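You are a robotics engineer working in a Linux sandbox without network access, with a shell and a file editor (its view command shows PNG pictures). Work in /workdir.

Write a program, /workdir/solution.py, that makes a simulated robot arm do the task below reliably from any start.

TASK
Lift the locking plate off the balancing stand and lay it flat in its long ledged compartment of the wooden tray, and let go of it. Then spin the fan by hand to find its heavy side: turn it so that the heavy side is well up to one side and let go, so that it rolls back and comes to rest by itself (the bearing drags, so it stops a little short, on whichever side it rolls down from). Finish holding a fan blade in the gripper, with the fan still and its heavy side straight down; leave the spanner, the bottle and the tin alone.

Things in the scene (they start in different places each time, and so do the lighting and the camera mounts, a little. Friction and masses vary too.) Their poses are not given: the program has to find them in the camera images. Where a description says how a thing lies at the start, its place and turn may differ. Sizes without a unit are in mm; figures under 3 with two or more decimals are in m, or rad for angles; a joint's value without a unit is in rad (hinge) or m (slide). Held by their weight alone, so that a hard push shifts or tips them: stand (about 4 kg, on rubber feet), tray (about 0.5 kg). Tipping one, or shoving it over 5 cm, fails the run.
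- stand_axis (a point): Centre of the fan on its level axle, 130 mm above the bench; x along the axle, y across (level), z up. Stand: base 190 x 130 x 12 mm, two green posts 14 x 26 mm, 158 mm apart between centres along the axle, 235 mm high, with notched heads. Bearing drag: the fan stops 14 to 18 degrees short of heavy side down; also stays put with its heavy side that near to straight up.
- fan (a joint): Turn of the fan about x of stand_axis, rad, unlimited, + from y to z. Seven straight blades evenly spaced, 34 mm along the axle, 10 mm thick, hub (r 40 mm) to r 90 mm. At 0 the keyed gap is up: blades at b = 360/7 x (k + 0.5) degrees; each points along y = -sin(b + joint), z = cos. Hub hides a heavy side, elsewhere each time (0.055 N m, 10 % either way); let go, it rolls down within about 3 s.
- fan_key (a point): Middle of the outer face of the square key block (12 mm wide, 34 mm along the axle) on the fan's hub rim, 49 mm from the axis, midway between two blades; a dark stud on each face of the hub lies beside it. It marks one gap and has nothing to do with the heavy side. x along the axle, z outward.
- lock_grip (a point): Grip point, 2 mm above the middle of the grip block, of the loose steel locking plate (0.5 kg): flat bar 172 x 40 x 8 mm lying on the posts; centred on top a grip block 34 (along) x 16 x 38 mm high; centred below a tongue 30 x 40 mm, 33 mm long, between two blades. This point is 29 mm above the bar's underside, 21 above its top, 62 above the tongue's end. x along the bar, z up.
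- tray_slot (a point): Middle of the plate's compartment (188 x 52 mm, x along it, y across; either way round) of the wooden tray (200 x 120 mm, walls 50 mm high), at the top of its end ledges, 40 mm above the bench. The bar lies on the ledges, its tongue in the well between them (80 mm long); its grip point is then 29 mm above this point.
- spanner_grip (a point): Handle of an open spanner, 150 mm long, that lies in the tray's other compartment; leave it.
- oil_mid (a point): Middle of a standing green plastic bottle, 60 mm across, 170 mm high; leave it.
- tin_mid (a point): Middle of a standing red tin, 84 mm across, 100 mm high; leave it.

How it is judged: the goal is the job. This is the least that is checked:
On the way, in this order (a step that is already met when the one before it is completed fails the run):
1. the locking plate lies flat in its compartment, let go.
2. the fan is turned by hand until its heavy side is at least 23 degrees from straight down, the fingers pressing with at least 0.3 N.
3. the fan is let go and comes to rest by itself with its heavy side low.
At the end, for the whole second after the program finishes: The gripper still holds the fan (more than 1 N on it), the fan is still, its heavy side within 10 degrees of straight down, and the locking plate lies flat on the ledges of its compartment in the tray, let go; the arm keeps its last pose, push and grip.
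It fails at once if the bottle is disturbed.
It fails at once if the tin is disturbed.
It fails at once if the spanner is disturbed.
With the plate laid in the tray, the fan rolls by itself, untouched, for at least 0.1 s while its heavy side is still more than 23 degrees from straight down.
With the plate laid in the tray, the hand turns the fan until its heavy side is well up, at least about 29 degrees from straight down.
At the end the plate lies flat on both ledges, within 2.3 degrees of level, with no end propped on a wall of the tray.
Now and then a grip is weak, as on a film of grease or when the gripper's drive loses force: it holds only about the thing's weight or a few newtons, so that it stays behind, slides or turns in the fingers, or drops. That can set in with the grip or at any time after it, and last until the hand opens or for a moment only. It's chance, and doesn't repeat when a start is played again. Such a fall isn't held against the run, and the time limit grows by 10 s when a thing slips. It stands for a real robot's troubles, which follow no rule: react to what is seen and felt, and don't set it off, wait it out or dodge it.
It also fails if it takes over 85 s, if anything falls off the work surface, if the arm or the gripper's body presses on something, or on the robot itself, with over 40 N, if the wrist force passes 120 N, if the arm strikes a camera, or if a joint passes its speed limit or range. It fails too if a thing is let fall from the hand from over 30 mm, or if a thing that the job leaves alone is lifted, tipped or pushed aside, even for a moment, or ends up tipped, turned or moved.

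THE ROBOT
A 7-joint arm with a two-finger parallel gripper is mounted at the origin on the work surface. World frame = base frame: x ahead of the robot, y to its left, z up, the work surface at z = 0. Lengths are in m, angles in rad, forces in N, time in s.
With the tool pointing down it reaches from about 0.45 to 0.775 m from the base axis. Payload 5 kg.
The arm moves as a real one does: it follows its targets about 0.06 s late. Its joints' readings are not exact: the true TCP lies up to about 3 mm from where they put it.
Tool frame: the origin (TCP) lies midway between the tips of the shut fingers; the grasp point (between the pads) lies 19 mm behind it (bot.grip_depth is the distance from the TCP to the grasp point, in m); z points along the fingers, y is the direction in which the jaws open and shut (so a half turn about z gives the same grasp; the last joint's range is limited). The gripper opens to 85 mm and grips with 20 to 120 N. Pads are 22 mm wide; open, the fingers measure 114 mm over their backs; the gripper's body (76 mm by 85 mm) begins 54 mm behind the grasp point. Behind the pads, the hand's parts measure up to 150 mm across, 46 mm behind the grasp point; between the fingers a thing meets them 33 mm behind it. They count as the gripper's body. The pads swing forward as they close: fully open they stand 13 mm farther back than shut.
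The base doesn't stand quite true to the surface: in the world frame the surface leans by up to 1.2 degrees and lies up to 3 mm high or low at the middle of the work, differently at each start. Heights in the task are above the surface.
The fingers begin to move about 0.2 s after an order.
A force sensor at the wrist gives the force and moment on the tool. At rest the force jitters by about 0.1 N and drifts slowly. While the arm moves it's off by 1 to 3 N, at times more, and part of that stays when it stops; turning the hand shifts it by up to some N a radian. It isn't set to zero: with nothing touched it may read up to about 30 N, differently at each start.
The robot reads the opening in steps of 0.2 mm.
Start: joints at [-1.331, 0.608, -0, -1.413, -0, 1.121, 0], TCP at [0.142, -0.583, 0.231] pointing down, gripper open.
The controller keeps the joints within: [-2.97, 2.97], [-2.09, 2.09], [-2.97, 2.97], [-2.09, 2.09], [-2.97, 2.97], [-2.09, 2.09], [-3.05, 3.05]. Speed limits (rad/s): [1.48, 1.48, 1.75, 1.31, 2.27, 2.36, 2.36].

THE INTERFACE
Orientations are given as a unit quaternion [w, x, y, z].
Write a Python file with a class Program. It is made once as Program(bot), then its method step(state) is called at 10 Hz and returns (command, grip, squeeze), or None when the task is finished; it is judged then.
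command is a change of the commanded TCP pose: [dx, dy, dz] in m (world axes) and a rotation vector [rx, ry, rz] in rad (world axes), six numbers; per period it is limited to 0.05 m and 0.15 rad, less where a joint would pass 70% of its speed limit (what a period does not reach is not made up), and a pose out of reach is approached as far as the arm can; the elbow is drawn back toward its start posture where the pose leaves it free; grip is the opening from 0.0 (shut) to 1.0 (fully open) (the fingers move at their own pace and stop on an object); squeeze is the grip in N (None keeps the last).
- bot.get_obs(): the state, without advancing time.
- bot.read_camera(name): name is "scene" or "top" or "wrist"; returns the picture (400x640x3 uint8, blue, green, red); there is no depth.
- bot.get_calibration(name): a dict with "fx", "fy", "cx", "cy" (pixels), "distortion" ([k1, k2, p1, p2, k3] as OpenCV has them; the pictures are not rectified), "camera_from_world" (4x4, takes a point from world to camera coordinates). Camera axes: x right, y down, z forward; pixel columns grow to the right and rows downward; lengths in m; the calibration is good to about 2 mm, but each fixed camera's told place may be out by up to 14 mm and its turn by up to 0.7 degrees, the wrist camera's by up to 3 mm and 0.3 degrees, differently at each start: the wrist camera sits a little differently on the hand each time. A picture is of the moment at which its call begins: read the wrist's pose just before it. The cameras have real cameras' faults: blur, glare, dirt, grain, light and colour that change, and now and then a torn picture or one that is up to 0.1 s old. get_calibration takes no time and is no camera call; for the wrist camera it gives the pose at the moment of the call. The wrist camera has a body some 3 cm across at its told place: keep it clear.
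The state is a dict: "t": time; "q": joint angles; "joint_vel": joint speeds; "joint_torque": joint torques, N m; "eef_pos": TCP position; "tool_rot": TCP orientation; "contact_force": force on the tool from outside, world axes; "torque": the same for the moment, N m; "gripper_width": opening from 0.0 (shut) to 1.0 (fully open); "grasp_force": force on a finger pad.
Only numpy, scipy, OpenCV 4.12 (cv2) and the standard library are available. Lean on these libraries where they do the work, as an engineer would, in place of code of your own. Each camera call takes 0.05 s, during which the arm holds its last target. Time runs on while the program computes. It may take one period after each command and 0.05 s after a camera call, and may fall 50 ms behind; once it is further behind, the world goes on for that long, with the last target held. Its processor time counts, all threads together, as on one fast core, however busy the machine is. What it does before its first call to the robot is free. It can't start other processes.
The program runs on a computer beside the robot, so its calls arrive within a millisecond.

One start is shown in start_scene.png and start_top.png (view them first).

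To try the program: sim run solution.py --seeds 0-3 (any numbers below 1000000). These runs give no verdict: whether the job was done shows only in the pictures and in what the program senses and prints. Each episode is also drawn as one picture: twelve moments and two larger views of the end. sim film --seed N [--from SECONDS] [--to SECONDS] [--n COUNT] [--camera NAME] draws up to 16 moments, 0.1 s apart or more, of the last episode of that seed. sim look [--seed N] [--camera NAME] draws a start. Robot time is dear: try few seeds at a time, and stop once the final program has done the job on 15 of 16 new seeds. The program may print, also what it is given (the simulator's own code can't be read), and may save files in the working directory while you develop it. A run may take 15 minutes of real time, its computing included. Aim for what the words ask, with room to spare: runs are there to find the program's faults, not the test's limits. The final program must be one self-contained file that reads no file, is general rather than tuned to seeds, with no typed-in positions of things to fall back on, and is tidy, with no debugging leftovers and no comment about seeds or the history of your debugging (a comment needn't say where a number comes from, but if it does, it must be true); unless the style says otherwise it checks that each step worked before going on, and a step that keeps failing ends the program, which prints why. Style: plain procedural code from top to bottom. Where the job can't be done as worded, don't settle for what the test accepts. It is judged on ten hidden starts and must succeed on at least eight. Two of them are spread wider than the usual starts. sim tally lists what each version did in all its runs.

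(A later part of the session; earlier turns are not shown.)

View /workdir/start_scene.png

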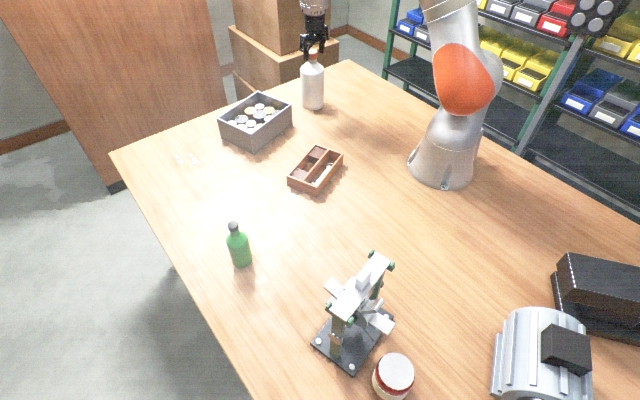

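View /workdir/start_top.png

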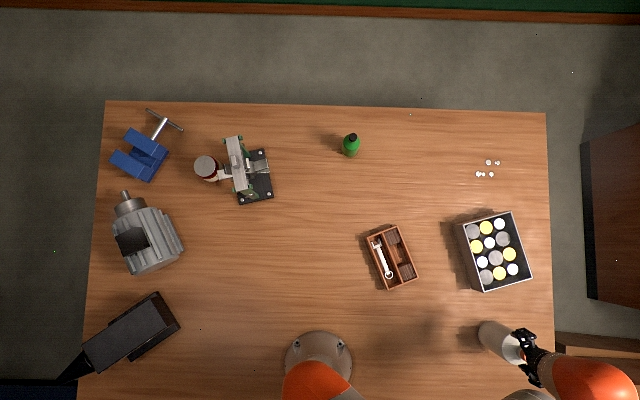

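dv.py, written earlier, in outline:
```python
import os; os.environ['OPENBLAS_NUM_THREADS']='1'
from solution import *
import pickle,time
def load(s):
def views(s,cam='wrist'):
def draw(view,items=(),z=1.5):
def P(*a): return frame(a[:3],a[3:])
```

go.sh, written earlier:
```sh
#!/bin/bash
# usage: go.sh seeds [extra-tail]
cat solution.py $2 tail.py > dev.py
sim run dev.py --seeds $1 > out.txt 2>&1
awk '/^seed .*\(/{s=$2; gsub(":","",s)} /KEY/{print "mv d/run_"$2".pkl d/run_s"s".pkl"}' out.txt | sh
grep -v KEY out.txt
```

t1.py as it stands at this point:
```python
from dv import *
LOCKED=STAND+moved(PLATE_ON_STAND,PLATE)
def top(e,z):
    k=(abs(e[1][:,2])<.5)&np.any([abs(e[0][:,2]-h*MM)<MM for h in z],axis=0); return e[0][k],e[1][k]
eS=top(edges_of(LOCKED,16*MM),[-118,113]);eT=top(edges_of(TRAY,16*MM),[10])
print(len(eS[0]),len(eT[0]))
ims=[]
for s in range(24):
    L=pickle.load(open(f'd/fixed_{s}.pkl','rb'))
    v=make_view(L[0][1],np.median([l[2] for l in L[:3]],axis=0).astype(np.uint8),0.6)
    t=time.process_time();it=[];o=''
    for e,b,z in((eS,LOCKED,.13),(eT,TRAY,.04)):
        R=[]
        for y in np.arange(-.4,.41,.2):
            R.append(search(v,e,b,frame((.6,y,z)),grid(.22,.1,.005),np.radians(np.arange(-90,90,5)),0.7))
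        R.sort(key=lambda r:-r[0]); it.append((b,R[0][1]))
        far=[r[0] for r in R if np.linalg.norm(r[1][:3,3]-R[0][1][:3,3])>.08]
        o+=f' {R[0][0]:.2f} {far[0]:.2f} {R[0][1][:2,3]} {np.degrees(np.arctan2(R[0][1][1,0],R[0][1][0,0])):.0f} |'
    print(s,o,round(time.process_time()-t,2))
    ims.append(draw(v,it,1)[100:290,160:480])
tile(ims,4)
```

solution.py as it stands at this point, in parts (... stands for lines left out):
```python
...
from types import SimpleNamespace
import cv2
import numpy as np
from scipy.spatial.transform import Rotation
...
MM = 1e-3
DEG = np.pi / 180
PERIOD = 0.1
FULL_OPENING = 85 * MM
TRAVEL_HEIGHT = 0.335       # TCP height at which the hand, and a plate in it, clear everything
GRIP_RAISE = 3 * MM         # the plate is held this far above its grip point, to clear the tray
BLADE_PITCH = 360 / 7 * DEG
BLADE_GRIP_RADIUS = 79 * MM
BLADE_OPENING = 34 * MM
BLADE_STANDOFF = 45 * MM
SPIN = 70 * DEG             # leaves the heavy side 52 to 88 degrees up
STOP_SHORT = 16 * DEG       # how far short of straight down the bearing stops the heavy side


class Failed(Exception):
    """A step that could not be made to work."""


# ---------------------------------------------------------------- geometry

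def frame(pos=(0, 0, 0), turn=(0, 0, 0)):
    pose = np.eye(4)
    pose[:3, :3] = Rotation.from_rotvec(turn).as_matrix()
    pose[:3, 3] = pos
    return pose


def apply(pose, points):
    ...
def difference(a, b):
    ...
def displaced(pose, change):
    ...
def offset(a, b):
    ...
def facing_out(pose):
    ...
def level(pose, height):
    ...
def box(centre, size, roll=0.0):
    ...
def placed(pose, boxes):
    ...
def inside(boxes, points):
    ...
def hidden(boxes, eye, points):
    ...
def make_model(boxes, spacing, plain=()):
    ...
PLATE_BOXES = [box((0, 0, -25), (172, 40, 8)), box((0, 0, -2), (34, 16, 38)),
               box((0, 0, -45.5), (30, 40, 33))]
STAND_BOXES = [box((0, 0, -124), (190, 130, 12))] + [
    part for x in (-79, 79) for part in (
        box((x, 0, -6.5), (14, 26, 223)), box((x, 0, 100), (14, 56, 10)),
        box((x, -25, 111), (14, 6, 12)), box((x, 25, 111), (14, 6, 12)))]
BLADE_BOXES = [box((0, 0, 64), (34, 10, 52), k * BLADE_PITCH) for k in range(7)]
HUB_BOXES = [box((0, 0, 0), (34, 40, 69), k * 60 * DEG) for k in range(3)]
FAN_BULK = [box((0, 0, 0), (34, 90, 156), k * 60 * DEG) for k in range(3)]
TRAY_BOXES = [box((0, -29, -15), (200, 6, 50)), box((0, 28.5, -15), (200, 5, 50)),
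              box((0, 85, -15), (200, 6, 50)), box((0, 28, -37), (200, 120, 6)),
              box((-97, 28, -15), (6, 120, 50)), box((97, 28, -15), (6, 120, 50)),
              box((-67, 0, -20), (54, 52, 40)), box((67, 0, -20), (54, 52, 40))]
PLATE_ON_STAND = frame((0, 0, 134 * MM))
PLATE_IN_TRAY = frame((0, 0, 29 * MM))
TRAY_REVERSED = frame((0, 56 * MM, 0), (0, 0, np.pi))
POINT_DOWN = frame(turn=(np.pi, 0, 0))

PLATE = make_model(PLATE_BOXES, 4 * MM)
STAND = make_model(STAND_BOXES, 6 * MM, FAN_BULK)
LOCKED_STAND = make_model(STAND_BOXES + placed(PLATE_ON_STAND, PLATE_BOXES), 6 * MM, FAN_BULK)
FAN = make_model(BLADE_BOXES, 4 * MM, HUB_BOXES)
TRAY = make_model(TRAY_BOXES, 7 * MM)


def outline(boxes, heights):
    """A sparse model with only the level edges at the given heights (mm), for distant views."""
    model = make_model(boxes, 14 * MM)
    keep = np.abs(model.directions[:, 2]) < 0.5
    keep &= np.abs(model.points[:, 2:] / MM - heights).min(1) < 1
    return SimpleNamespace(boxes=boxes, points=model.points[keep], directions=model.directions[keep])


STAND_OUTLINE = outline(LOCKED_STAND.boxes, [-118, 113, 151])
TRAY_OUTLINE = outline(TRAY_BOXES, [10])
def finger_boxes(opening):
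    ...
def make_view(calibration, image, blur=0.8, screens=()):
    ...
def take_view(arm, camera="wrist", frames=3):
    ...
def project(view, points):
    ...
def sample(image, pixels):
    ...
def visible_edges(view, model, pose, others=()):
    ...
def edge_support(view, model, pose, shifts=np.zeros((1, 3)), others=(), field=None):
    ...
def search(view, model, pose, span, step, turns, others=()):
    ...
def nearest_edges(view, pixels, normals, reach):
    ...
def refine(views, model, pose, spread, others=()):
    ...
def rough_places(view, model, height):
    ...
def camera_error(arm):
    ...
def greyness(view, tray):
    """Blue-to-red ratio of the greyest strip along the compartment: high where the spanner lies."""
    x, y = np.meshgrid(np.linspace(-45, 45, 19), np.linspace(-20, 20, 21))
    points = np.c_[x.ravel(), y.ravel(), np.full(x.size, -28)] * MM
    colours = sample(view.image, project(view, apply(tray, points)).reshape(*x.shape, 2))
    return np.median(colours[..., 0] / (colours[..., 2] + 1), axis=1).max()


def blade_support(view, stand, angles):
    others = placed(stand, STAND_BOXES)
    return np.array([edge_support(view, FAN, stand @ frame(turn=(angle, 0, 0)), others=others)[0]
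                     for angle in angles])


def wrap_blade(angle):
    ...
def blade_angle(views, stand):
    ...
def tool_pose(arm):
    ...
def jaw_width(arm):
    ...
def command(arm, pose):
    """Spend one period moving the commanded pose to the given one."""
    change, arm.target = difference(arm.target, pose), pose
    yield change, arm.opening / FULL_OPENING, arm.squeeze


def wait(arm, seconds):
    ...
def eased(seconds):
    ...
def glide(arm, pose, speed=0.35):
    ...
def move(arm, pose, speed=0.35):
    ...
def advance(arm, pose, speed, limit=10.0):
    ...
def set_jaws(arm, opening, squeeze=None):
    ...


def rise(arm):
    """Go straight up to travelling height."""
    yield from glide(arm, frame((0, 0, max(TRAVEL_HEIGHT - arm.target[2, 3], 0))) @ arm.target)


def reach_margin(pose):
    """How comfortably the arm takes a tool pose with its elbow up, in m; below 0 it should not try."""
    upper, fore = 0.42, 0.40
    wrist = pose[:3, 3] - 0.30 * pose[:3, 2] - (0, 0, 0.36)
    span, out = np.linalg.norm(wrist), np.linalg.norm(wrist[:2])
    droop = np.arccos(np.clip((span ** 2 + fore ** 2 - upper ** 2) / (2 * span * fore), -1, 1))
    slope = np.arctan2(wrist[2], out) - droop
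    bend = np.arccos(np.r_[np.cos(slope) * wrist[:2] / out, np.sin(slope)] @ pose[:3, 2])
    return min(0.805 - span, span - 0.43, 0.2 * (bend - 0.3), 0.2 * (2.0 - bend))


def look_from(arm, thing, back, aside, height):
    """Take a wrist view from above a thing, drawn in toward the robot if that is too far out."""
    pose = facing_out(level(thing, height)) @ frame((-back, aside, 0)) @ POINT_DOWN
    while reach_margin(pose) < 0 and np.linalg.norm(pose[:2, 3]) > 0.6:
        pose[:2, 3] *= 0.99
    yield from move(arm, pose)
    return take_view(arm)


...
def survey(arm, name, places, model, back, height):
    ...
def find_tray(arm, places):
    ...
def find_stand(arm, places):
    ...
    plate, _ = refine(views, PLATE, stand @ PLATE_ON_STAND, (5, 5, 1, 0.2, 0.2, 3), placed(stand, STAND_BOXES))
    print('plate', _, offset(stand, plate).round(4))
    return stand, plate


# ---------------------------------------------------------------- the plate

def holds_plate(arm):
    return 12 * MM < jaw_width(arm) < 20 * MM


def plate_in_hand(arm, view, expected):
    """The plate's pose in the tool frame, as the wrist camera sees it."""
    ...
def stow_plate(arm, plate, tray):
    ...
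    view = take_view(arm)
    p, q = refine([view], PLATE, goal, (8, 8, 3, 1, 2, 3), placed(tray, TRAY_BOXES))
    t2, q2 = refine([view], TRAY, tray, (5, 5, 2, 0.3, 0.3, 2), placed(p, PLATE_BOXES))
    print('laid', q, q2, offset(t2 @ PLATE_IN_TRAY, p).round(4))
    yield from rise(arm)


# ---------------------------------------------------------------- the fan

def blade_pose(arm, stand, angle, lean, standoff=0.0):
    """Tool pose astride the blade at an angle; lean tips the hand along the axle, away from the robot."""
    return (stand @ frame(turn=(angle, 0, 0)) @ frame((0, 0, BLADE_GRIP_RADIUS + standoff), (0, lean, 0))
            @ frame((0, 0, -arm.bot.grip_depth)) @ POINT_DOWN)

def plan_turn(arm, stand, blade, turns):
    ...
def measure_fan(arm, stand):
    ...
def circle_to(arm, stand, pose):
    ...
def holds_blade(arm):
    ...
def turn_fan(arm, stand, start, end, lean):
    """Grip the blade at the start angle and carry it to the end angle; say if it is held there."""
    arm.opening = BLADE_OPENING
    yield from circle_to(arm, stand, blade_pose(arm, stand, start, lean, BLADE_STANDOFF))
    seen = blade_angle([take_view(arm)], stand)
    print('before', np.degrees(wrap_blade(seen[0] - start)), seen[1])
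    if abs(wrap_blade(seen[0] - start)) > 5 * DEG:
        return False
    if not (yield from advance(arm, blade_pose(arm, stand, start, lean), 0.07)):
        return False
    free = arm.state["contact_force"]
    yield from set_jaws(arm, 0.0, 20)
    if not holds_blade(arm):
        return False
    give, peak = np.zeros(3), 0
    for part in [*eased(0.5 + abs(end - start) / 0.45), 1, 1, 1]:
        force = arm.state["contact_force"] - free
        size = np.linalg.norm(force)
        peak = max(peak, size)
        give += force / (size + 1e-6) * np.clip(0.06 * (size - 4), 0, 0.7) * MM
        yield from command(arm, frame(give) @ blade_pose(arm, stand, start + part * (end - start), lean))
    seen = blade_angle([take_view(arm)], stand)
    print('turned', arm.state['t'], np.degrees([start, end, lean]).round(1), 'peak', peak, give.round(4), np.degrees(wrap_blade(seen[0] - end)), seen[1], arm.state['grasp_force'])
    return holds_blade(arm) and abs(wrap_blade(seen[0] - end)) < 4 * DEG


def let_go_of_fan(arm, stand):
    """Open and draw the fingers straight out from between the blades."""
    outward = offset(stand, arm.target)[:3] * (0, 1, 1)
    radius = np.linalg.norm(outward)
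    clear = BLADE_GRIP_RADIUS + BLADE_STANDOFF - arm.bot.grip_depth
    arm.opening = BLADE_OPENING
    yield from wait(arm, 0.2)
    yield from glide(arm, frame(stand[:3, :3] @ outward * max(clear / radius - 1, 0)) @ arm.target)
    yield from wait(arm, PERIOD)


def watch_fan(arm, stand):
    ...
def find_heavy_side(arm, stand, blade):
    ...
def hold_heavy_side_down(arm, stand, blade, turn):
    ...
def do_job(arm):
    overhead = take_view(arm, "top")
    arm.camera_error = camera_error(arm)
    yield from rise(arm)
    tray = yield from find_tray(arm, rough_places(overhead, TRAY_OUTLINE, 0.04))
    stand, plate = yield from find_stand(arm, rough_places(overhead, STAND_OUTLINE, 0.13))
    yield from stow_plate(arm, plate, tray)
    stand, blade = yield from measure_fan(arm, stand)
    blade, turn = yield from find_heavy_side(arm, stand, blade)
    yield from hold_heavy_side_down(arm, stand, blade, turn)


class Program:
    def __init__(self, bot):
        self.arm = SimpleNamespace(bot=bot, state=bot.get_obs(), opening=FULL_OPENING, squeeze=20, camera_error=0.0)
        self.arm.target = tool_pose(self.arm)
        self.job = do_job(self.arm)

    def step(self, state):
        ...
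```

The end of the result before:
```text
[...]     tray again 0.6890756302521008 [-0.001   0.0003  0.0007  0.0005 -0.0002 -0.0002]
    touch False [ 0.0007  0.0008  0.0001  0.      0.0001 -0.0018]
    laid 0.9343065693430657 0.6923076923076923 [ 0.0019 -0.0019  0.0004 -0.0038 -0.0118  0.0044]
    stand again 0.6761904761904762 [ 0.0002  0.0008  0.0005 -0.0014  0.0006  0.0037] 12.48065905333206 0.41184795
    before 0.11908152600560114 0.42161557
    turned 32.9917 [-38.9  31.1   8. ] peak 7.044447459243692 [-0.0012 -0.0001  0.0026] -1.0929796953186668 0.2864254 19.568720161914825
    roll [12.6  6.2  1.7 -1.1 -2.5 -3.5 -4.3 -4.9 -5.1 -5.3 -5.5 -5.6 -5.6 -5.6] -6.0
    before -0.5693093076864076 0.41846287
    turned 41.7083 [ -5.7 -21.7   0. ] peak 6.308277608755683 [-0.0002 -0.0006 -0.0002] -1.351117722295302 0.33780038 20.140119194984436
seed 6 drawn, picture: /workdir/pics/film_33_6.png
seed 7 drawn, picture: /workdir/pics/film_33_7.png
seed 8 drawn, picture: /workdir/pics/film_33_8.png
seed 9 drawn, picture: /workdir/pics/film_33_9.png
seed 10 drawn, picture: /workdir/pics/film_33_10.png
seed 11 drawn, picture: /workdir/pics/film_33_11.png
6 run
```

```bash
cd /workdir; cat > fl.py <<'E'
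from dv import *
import sys
for s in sys.argv[1:]:
    L=load(s);f0=L[0][0]['contact_force'];print('seed',s);prev=None
    for st,r,p in L:
        f=st['contact_force']-f0;g=st['grasp_force']
        if np.linalg.norm(f)>11 or (prev is not None and abs(g-prev)>4): print(f"  {st['t']:.2f}",st['eef_pos'],f.round(1),round(st['gripper_width']*85,1),round(g,1), r and round(r[1]*85))
        prev=g
E
python3 fl.py 6 7 8 9 10 11; python3 - <<'E'
from dv import *
V=views(9);S=P(0.4988,0.0259,0.1276,0.0001,0.0056,0.1692)@P(-0.0001,-0.0003,0.0011,-0.0034,0.0029,0.0003)
ims=[]
for v in V:
    if any(abs(v.t-t)<.2 for t in(33,41.7,49.3,43)):
        a,q=blade_angle([v],S);print(v.t,np.degrees(a),blade_support(v,S,np.arange(-26,26,1.5)*DEG).round(2));ims.append(draw(v,[(FAN,S@frame(turn=(a,0,0)))],2)[200:,200:1100])
tile(ims[:3]+ims[-1:],2)
E
```

View /workdir/m.png

View /workdir/pics/film_33_8.png

```text
seed 6
  13.61 [0.6003 0.086  0.2492] [-1.2  0.1  3.9] 14.8 78.0 0
  20.31 [ 0.6523 -0.2949  0.0518] [-4.3  0.4 10.6] 14.8 80.0 0
  20.71 [ 0.6523 -0.2949  0.0518] [-1.  -0.1  0.4] 28.1 0.0 45
  29.98 [0.5905 0.0409 0.1712] [-2.3 -3.  -2.8] 9.6 21.6 0
  34.18 [0.6046 0.107  0.1875] [-1.  -0.4 -0.3] 22.8 0.0 34
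  40.40 [0.5964 0.0682 0.1891] [-2.5 -5.7  0.8] 9.7 21.3 0
seed 7
  13.08 [0.6965 0.166  0.2501] [-0.7 -0.5  3.6] 15.0 78.6 0
  20.38 [ 0.5421 -0.2535  0.0477] [-0.4  0.2  0.1] 28.2 0.0 45
  30.36 [0.7017 0.2031 0.1828] [-1.2 -3.1  5.6] 9.9 21.3 0
  34.51 [0.6974 0.1304 0.1868] [-0.2  0.2  0.2] 23.0 0.0 34
  40.72 [0.6979 0.173  0.1928] [-1.3 -5.8  2.9] 10.0 19.9 0
seed 8
  13.04 [0.4887 0.1132 0.2462] [ 0.1 -0.6  6. ] 15.0 78.2 0
  20.14 [ 0.3895 -0.2861  0.0525] [-8.1  3.8 35.1] 15.0 83.7 0
  20.24 [ 0.3896 -0.2861  0.0526] [-2.4  2.6 13.4] 15.0 80.8 45
  20.54 [ 0.3896 -0.2861  0.0525] [0.5 0.2 0.1] 28.1 0.0 45
  30.21 [0.4916 0.1437 0.1807] [ 0.9 -2.   7.1] 9.7 22.1 0
  34.36 [0.4833 0.0715 0.1785] [ 0.5  0.3 -1.1] 22.8 0.0 34
  42.51 [0.4909 0.1365 0.1843] [ 1.  -3.8  7.4] 9.7 21.6 0
seed 9
  12.85 [0.4996 0.0259 0.2459] [-1.6  0.7  5.1] 15.0 77.8 0
  19.45 [ 0.5232 -0.2525  0.0522] [-4.3  3.1 20.5] 15.0 81.9 0
  19.85 [ 0.5232 -0.2525  0.0522] [-0.1 -0.  -0.1] 28.1 0.0 45
  29.43 [ 0.5063 -0.0164  0.1714] [-0.7 -2.1 -1.3] 9.6 22.9 0
  33.63 [0.495  0.0517 0.1846] [-0.2  0.2 -1. ] 22.8 0.0 34
  40.23 [0.5016 0.0118 0.1874] [-0.8 -4.   0.6] 9.6 22.3 0
  42.28 [ 0.5042 -0.0047  0.1833] [-0.2  0.3 -0.3] 22.8 0.0 34
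  48.48 [0.4955 0.0473 0.1849] [-0.7  0.7  1.6] 9.6 22.9 0
seed 10
  13.59 [0.5763 0.1547 0.2462] [-1.3 -1.4  5. ] 15.0 78.5 0
  21.19 [ 0.5865 -0.3775  0.0468] [-0.1 -0.6  0.2] 28.2 0.0 45
  30.02 [0.5664 0.1263 0.1807] [-3.7 -7.2 -1.4] 9.9 20.2 0
  34.23 [0.5881 0.1881 0.1748] [-0.7 -0.8  0.3] 23.0 0.0 34
  41.62 [0.5694 0.135  0.1851] [-3.3 -8.1 -0.3] 10.0 20.2 0
seed 11
  13.26 [0.5224 0.0941 0.2403] [-0.6  0.2  4.2] 15.0 78.0 0
  20.26 [ 0.6714 -0.2594  0.0481] [ 0.6 -0.2  0.4] 28.2 0.0 45
  29.29 [0.5443 0.1263 0.1698] [-1.2 -2.7  7.8] 9.7 20.9 0
  33.49 [0.5005 0.0705 0.1788] [ 0.3  0.4 -0.5] 23.0 0.0 34
  40.11 [0.5269 0.0993 0.1826] [-2.2 -3.2  5.9] 9.7 22.1 0
33.1333 22.839600108923975 [0.21 0.22 0.18 0.18 0.21 0.19 0.13 0.11 0.11 0.09 0.06 0.04 0.04 0.06 0.05 0.03 0.03 0.03 0.03 0.03 0.02 0.02 0.03 0.05 0.07 0.07 0.1  0.12 0.13 0.14 0.17 0.26 0.33
 0.32 0.21]
41.8333 -17.874006072845052 [0.31 0.26 0.16 0.22 0.25 0.3  0.25 0.21 0.16 0.1  0.09 0.08 0.08 0.06 0.06 0.05 0.01 0.01 0.03 0.04 0.02 0.   0.03 0.03 0.06 0.08 0.12 0.12 0.11 0.11 0.17 0.23 0.24
 0.28 0.3 ]
42.9333 -21.12860367893633 [ 0.31  0.32  0.35  0.34  0.34  0.27  0.26  0.27  0.23  0.18  0.17  0.16  0.12  0.06  0.04  0.05  0.04  0.02  0.02 -0.   -0.    0.02  0.03  0.04  0.06  0.08  0.1   0.1
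  0.12  0.12  0.14  0.19  0.22  0.28  0.32]
43.0833 -21.133142266266596 [0.32 0.32 0.35 0.34 0.34 0.28 0.26 0.27 0.23 0.17 0.17 0.15 0.12 0.06 0.05 0.05 0.04 0.02 0.02 0.   0.   0.02 0.04 0.04 0.07 0.09 0.1  0.1  0.12 0.13 0.14 0.19 0.22
 0.28 0.32]
49.4833 -25.66378034648266 [ 0.37  0.31  0.22  0.21  0.15  0.17  0.18  0.17  0.12  0.08  0.07  0.05  0.03  0.03  0.04  0.06  0.06  0.05  0.03  0.01 -0.01 -0.01 -0.01  0.02  0.04  0.05  0.06  0.07
  0.1   0.13  0.12  0.18  0.21  0.31  0.35]
```

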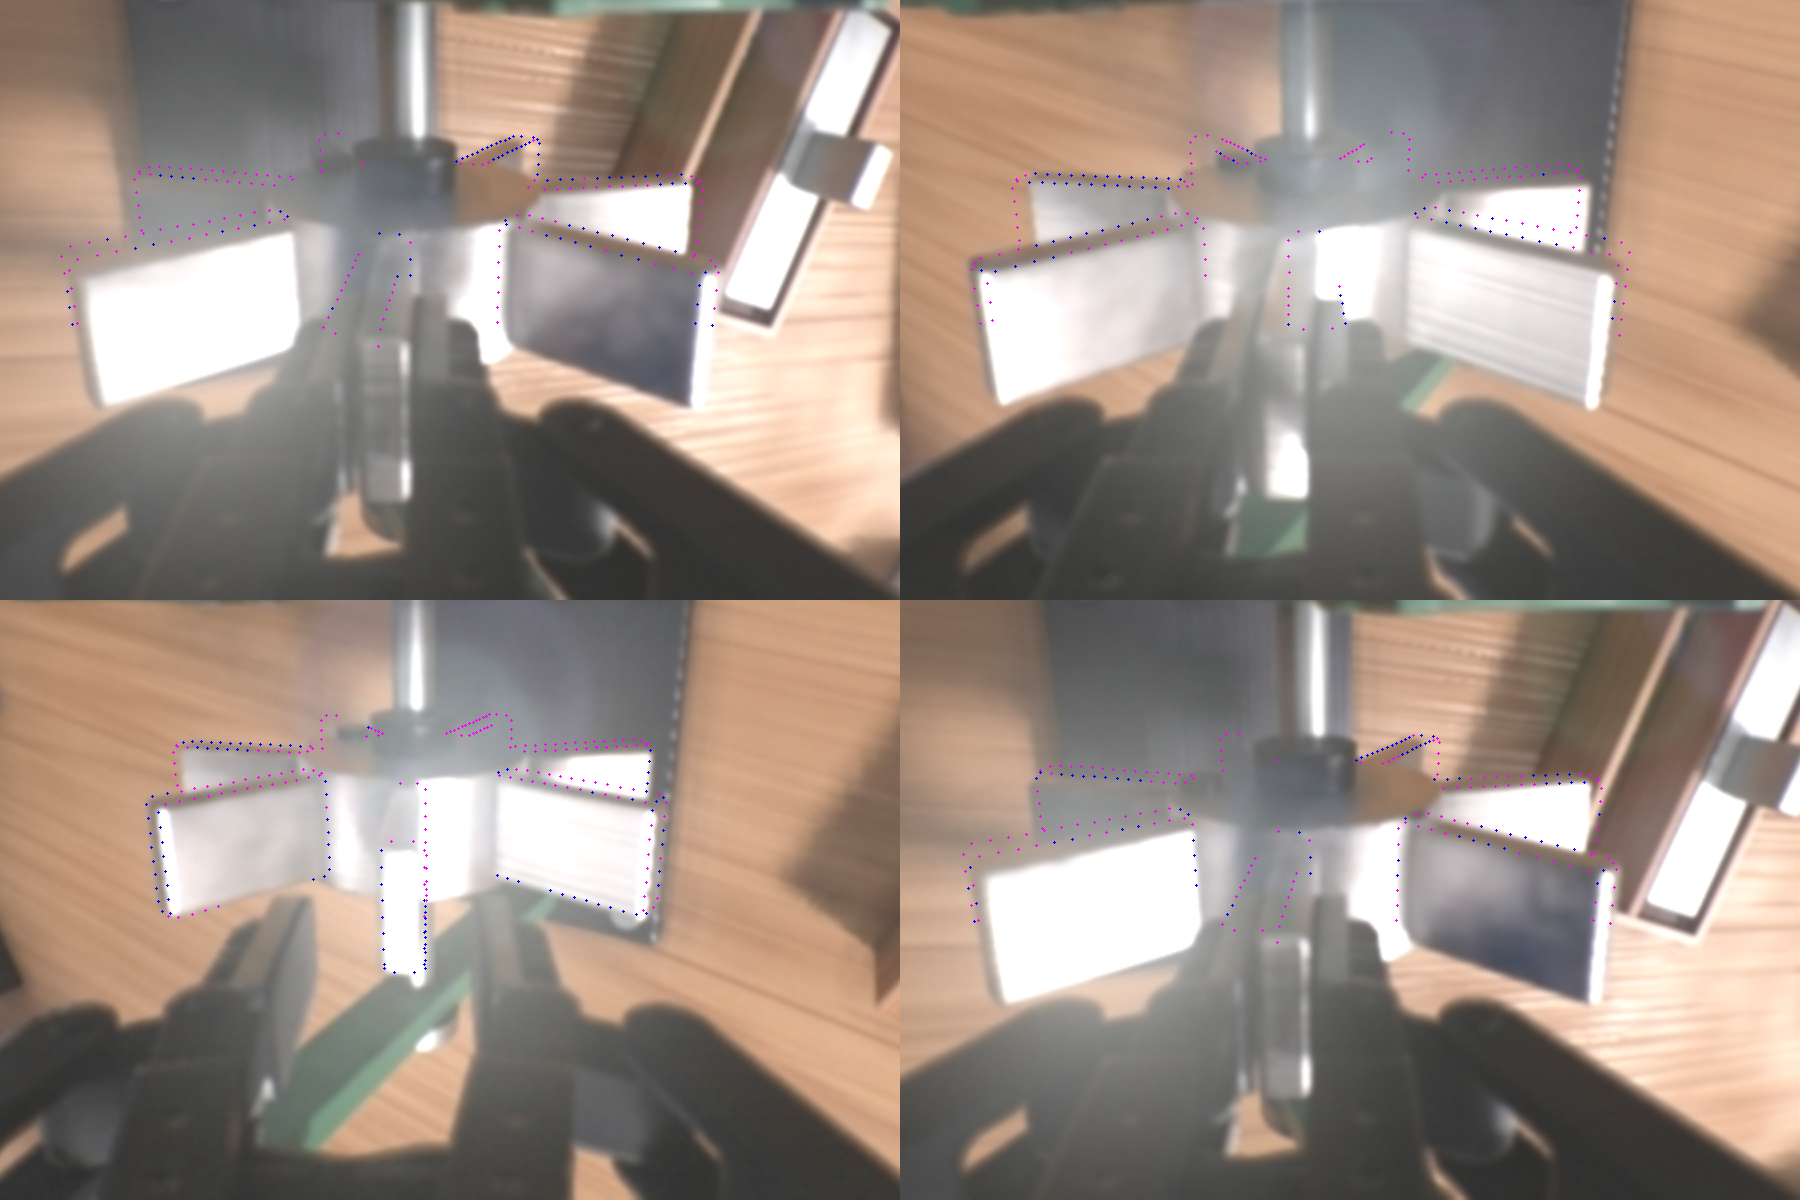

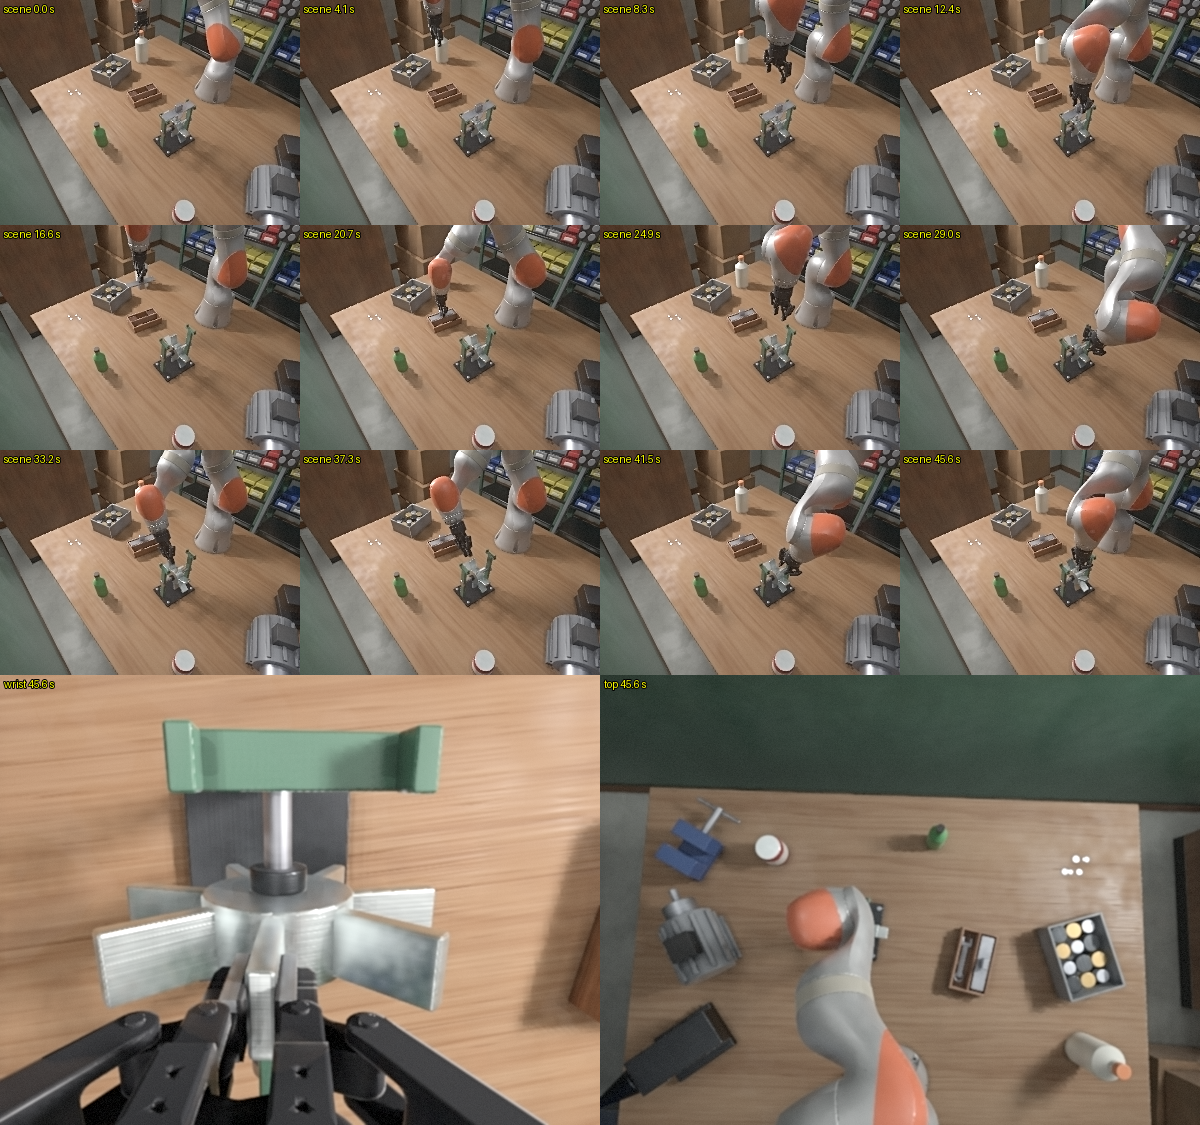

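```bash
cd /workdir; python3 - <<'E'
s=open('solution.py').read()
def rep(a,b):
    global s
    assert s.count(a)==1,a
    s=s.replace(a,b)
def between(a,b,new):
    global s
    i=s.index(a);j=s.index(b,i);s=s[:i]+new+s[j:]
rep('''

# ---------------------------------------------------------------- geometry''','''

class Slipped(Exception):
    """The plate is no longer between the fingers."""


# ---------------------------------------------------------------- geometry''')
rep('''TRAY = make_model(TRAY_BOXES, 7 * MM)
''','''TRAY = make_model(TRAY_BOXES, 7 * MM)
SPARSE_PLATE = make_model(PLATE_BOXES, 9 * MM)
# Fingers, knuckles, body, camera and wrist, in the tool frame.
HAND = make_model([box((0, -30, -24), (22, 14, 45)), box((0, 30, -24), (22, 14, 45)),
                   box((0, 0, -78), (40, 140, 45)), box((0, 0, -128), (76, 85, 110)),
                   box((74, 12, -142), (36, 36, 36)), box((0, 0, -280), (130, 130, 190))], 5 * MM)
''')
rep('''    change, arm.target = difference(arm.target, pose), pose
''','''    if arm.carrying and abs(jaw_width(arm) - arm.carrying) > 5 * MM:
        raise Slipped
    change, arm.target = difference(arm.target, pose), pose
''')
rep("squeeze=20, camera_error=0.0)","squeeze=20,\n                                   camera_error=0.0, carrying=0.0)")
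between("def reach_margin","def look_from",'''def reach_margin(pose):
    """How comfortably the arm takes a tool pose with its elbow up, in m; below 0 it should not try."""
    upper, fore = 0.42, 0.40
    wrist = pose[:3, 3] - 0.30 * pose[:3, 2] - (0, 0, 0.36)
    span, out = np.linalg.norm(wrist), np.linalg.norm(wrist[:2])
    droop = np.arccos(np.clip((span ** 2 + fore ** 2 - upper ** 2) / (2 * span * fore), -1, 1))
    slope = np.arctan2(wrist[2], out) - droop
    forearm = np.r_[np.cos(slope) * wrist[:2] / out, np.sin(slope)] @ pose[:3, :3]
    bend, twist = np.arccos(forearm[2]), abs(np.arctan2(forearm[1], forearm[0]))
    return min(0.805 - span, span - 0.43, 0.2 * (bend - 0.3), 0.2 * (2.0 - bend), 0.2 * (2.6 - twist))


''')
rep('''def blade_support(''','''def bystander_boxes(view, stand):
    """Generous boxes round the bottle and the tin: the greenest and reddest spots beside the stand."""
    x, y = np.meshgrid(np.arange(0.35, 0.88, 0.004), np.arange(-0.5, 0.55, 0.004))
    points = np.c_[x.ravel(), y.ravel(), np.full(x.size, 0.07)]
    blue, green, red = cv2.split(sample(view.image, project(view, points).reshape(*x.shape, 2)))
    beside = ~inside(placed(stand, [box((0, 0, 0), (240, 160, 300))]), points)
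    boxes = []
    for colour, size in ((green - np.maximum(red, blue), (100, 100, 360)),
                         (red - green - 2 * np.abs(green - blue), (150, 150, 220))):
        spot = points[beside][cv2.GaussianBlur(colour, (0, 0), 3).ravel()[beside].argmax()]
        boxes.append(box((*spot[:2] / MM, 0), size))
    return boxes


def blade_support(''')
between("def holds_plate","# ---------------------------------------------------------------- the fan",'''def tilt_of(pose):
    return np.arccos(np.clip(pose[2, 2], -1, 1))


def raised(pose, height):
    return frame((0, 0, height)) @ pose


def at_travel_height(pose):
    return raised(pose, max(TRAVEL_HEIGHT - pose[2, 3], 0))


def plan_grip(arm, plate, tray, obstacles):
    """Choose how to hold the plate's block: (tool pose in the plate's frame, width held, goal pose)."""
    grips = []
    for yaw, width, leans in ((0, 16, (0, -20, 20)), (90, 34, (0, -25, 25, -50, 50, -65, 65))):
        for lean in np.multiply(leans, DEG):
            for half_turn in (0, 180):
                hold = frame((4 * MM * np.sin(lean), 0, GRIP_RAISE + 2 * MM * abs(lean)), (0, lean, 0))
                grip = (frame(turn=(0, 0, yaw * DEG)) @ hold @ frame((0, 0, -arm.bot.grip_depth), (0, 0, half_turn * DEG))
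                        @ POINT_DOWN)
                grips.append((grip, width * MM))
    bench = tray @ frame((0, 0, -40 * MM))
    plans = []
    for grip, width in grips:
        for goal in (tray @ PLATE_IN_TRAY, tray @ PLATE_IN_TRAY @ frame(turn=(0, 0, np.pi))):
            pick, put = plate @ grip, goal @ grip
            tilts = [tilt_of(pose @ POINT_DOWN) for pose in (pick, put)]
            if max(tilts) > 70 * DEG:
                continue
            carry = difference(at_travel_height(pick), at_travel_height(put))
            low = [pick, pick @ frame((0, 0, -0.05)), raised(pick, 0.06), raised(pick, 0.12), put, raised(put, 0.08)]
            high = [displaced(at_travel_height(pick), part * carry) for part in np.linspace(0, 1, 5)]
            margin = min(reach_margin(pose) for pose in low + high)
            cost = sum(tilts) + 10 * width + 40 * max(-margin, 0) + 0.2 * np.linalg.norm(carry[3:])
            cost += 0.1 * (pick[:2, 0] @ pick[:2, 3] < 0)
            plans.append((cost, margin, low, grip, width, goal))
    for cost, margin, low, grip, width, goal in sorted(plans, key=lambda plan: plan[0]):
        points = np.vstack([apply(pose, HAND.points) for pose in low])
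        if margin > -0.03 and points[:, 2].min() > bench[2, 3] and not inside(obstacles, points).any():
            print('grip', round(cost, 2), round(margin, 3), offset(POINT_DOWN, grip), width)
            return grip, width, goal
    raise Failed("the plate lies where the hand cannot take it and set it upright")


def plate_support(views, pose, others=()):
    return np.mean([edge_support(view, PLATE, pose, others=others)[0] for view in views])


def plate_in_hand(view, expected):
    """The held plate's pose, which may have slid or turned between the pads; None if it is not seen."""
    pose, agreement = refine([view], PLATE, expected, (5, 5, 3, 0.5, 2, 1))
    print('in hand', agreement, offset(expected, pose).round(4), plate_support([view], pose))
    return pose


def pick_plate(arm, pick, width):
    arm.opening = width + 26 * MM
    above = pick @ frame((0, 0, -0.05))
    if above[2, 3] < TRAVEL_HEIGHT - 0.07:
        yield from glide(arm, at_travel_height(above))
    yield from move(arm, above)
    if not (yield from advance(arm, pick, 0.08)):
        raise Slipped
    yield from set_jaws(arm, 0.0, 80)
    arm.carrying = width
    yield from glide(arm, raised(pick, 0.012))
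    yield from rise(arm)


def lay_plate(arm, grip, goal, tray):
    """Carry the plate over its compartment, aim by sight, and lower it until the ledges bear it."""
    slot = np.linalg.inv(tray) @ goal
    put = goal @ grip
    yield from glide(arm, at_travel_height(put))
    for _ in range(2):
        yield from move(arm, raised(put, 0.075))
        view, tool = take_view(arm), tool_pose(arm)
        plate = plate_in_hand(view, tool @ np.linalg.inv(grip))
        grip = np.linalg.inv(plate) @ tool
        t0 = tray
        tray, q = refine([view], TRAY, tray, (5, 5, 1, 0.2, 0.2, 2), placed(plate, PLATE_BOXES))
        print('tray again', q, offset(t0, tray))
        put = tray @ slot @ grip
        yield from move(arm, raised(put, 0.05))
        for height, speed in ((16 * MM, 0.08), (2.5 * MM, 0.035), (-5 * MM, 0.005)):
            if not (yield from advance(arm, raised(put, height), speed, limit=3.5 + 40 * speed)):
                break
        print('touch', arm.state['t'], offset(put, tool_pose(arm)))
        if arm.target[2, 3] - put[2, 3] < 4 * MM:
            break
        print("The plate touched too high.")


def let_go_of_plate(arm):
    arm.carrying = 0.0
    yield from set_jaws(arm, min(jaw_width(arm) + 30 * MM, FULL_OPENING))
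    yield from glide(arm, arm.target @ frame((0, 0, -0.04)) if arm.target[2, 3] < TRAVEL_HEIGHT - 0.04 else arm.target)
    arm.opening = FULL_OPENING
    yield from rise(arm)


def find_plate(arm, near, stand, tray):
    views = []
    for aside in (-0.07, 0.07):
        views.append((yield from look_from(arm, near, 0.01, aside, TRAVEL_HEIGHT + 0.02)))
    take_view(arm, 'top')
    import pickle
    print('DROP', repr([difference(np.eye(4), p).round(5).tolist() for p in (near, stand, tray)]))
    raise Failed('data')


def stow_plate(arm, plate, stand, tray, bystanders):
    for _ in range(4):
        obstacles = [*bystanders, *placed(stand, STAND.boxes), *placed(tray, TRAY_BOXES)]
        grip, width, goal = plan_grip(arm, plate, tray, obstacles)
        try:
            yield from pick_plate(arm, plate @ grip, width)
            yield from lay_plate(arm, grip, goal, tray)
        except Slipped:
            print("The plate slipped from the fingers.")
        near = frame(arm.state["eef_pos"]) @ level(tray, 0) @ frame(-level(tray, 0)[:3, 3] @ level(tray, 0)[:3, :3])
        yield from let_go_of_plate(arm)
        plate, tray = yield from find_plate(arm, near, stand, tray)
    raise Failed("the plate could not be laid flat in its compartment")


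''')
rep("    yield from stow_plate(arm, plate, tray)","    yield from stow_plate(arm, plate, stand, tray, bystander_boxes(overhead, stand))")
between("    seen = blade_angle([take_view(arm)], stand)\n    print('turned'","def let_go_of_fan",'''    _, y, z = offset(stand, tool_pose(arm))[:3]
    print('turned', arm.state['t'], np.degrees([start, end, lean]).round(1), 'peak', peak, give.round(4), np.degrees(np.arctan2(-y, z) - end), arm.state['grasp_force'])
    return holds_blade(arm) and abs(np.arctan2(-y, z) - end) < 5 * DEG


''')
open('solution.py','w').write(s)
E
cat > inj.py <<'E'

import random as _rnd
_Q=Program
class Program(_Q):
    """development only: opens the jaws a little, once, at a random moment of the carry"""
    t0=None; when=None
    def step(s,st):
        r=super().step(st)
        if s.when is None: s.when=_rnd.Random(_tm.time_ns()).uniform(LO,HI); print('inject',round(s.when,2))
        if s.t0 is None and st['grasp_force']>50: s.t0=st['t']; s.w=st['gripper_width']
        if r and s.t0 is not None and 0<=st['t']-s.t0-s.when<0.3: r=(r[0],s.w+0.03,r[2])
        return r
LO,HI=0.6,4.2
E
python3 - <<'E'
from dv import *
ims=[]
for s in range(24):
    L=pickle.load(open(f'd/fixed_{s}.pkl','rb'))
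    v=make_view(L[0][1],np.median([l[2] for l in L[:3]],axis=0).astype(np.uint8),0.6)
    S=rough_places(v,STAND_OUTLINE,.13)[0];T=rough_places(v,TRAY_OUTLINE,.04)[0]
    ims.append(draw(v,[(STAND_OUTLINE,S),(TRAY_OUTLINE,T),(make_model(bystander_boxes(v,S),.02),np.eye(4))],1)[100:290,160:480])
tile(ims,4)
E
./go.sh 12-19 inj.py | grep -E 'seed|inject|DROP|slipped|grip|Trace|Error|Stopped' | tee drops.txt
```

View /workdir/m.png

```text
seed 12: ran (21.81 s, 1.36 s of it while the program computed)
    inject 2.29
    grip 0.19 0.082 [ 0.     -0.      0.0157  0.      0.      0.    ] 0.016
    The plate slipped from the fingers.
    DROP [[0.51948, -0.2215, 0.33503, 0.0, 0.0, 0.04182], [0.61578, 0.23645, 0.12762, -0.00675, -0.01438, 0.08984], [0.50191, -0.30643, 0.04108, -0.00023, -0.00635, 0.04182]]
    Stopped: data
seed 13: ran (21.05 s, 1.4 s of it while the program computed)
    inject 1.07
    grip 0.23 0.069 [ 0.     -0.      0.0157  0.      0.      0.    ] 0.016
    The plate slipped from the fingers.
    DROP [[0.61876, 0.14977, 0.33502, 0.0, 0.0, 0.28895], [0.62231, 0.23845, 0.12839, -0.00036, 0.00797, 0.00159], [0.59429, -0.31551, 0.03498, 0.00719, 0.00228, 0.28894]]
    Stopped: data
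seed 14: ran (23.06 s, 1.31 s of it while the program computed)
    inject 3.54
    grip 0.3 0.041 [ 0.     -0.      0.0157  0.      0.      0.    ] 0.016
    The plate slipped from the fingers.
    DROP [[0.57897, -0.32329, 0.2141, 0.0, 0.0, -0.38763], [0.66486, 0.23445, 0.12581, -0.00402, -0.01097, 0.18327], [0.57889, -0.3232, 0.03954, -0.00029, -0.00868, -0.38762]]
    Stopped: data
seed 15: ran (21.39 s, 1.44 s of it while the program computed)
    inject 1.53
    grip 0.3 0.064 [ 0.     -0.      0.0157  0.      0.      0.    ] 0.016
    The plate slipped from the fingers.
    DROP [[0.56316, -0.01381, 0.33502, 0.0, 0.0, -0.13646], [0.50952, 0.23201, 0.12961, 0.01608, -0.00563, 0.4572], [0.62326, -0.28868, 0.03209, 0.00807, -0.00065, -0.13646]]
    Stopped: data
seed 16: ran (23.52 s, 1.48 s of it while the program computed)
    inject 3.31
    grip 0.18 0.108 [ 0.     -0.      0.0157  0.      0.      0.    ] 0.016
    The plate slipped from the fingers.
    DROP [[0.56257, -0.30905, 0.18599, 0.0, 0.0, 0.17934], [0.4754, 0.19449, 0.12967, -0.00634, 0.00245, 0.22202], [0.56249, -0.30908, 0.04271, -0.00751, 0.00157, 0.17934]]
    Stopped: data
seed 17: ran (19.65 s, 1.5 s of it while the program computed)
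    inject 0.69
    grip 0.2 0.081 [ 0.     -0.      0.0157  0.      0.      0.    ] 0.016
    The plate slipped from the fingers.
    DROP [[0.56785, 0.20677, 0.33495, 0.0, 0.0, 0.09716], [0.57144, 0.22405, 0.13267, 0.00862, -0.01011, 0.19012], [0.49768, -0.2587, 0.03549, 0.00363, -0.00539, 0.09717]]
    Stopped: data
seed 18: ran (21.72 s, 1.48 s of it while the program computed)
    inject 2.87
    grip 0.22 0.035 [ 0.     -0.      0.0157  0.      0.      0.    ] 0.016
    The plate slipped from the fingers.
    DROP [[0.58869, -0.30801, 0.33238, 0.0, 0.0, 0.20931], [0.6825, 0.20362, 0.13222, 0.00167, -0.01846, 0.35272], [0.5888, -0.30782, 0.03974, 0.00098, -0.00944, 0.20931]]
    Stopped: data
seed 19: ran (22.31 s, 1.41 s of it while the program computed)
    inject 3.18
    grip 0.3 0.102 [ 0.     -0.      0.0157  0.      0.      0.    ] 0.016
    The plate slipped from the fingers.
    DROP [[0.58797, -0.20942, 0.12064, 0.0, 0.0, -0.05484], [0.57285, 0.09799, 0.12725, 0.00929, -0.012, -0.64536], [0.58809, -0.20932, 0.03422, 0.00208, -0.00924, -0.05483]]
    Stopped: data
seed 12 drawn, picture: /workdir/pics/film_41_12.png
seed 13 drawn, picture: /workdir/pics/film_41_13.png
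seed 14 drawn, picture: /workdir/pics/film_41_14.png
seed 15 drawn, picture: /workdir/pics/film_41_15.png
seed 16 drawn, picture: /workdir/pics/film_41_16.png
seed 17 drawn, picture: /workdir/pics/film_41_17.png
seed 18 drawn, picture: /workdir/pics/film_41_18.png
seed 19 drawn, picture: /workdir/pics/film_41_19.png
```

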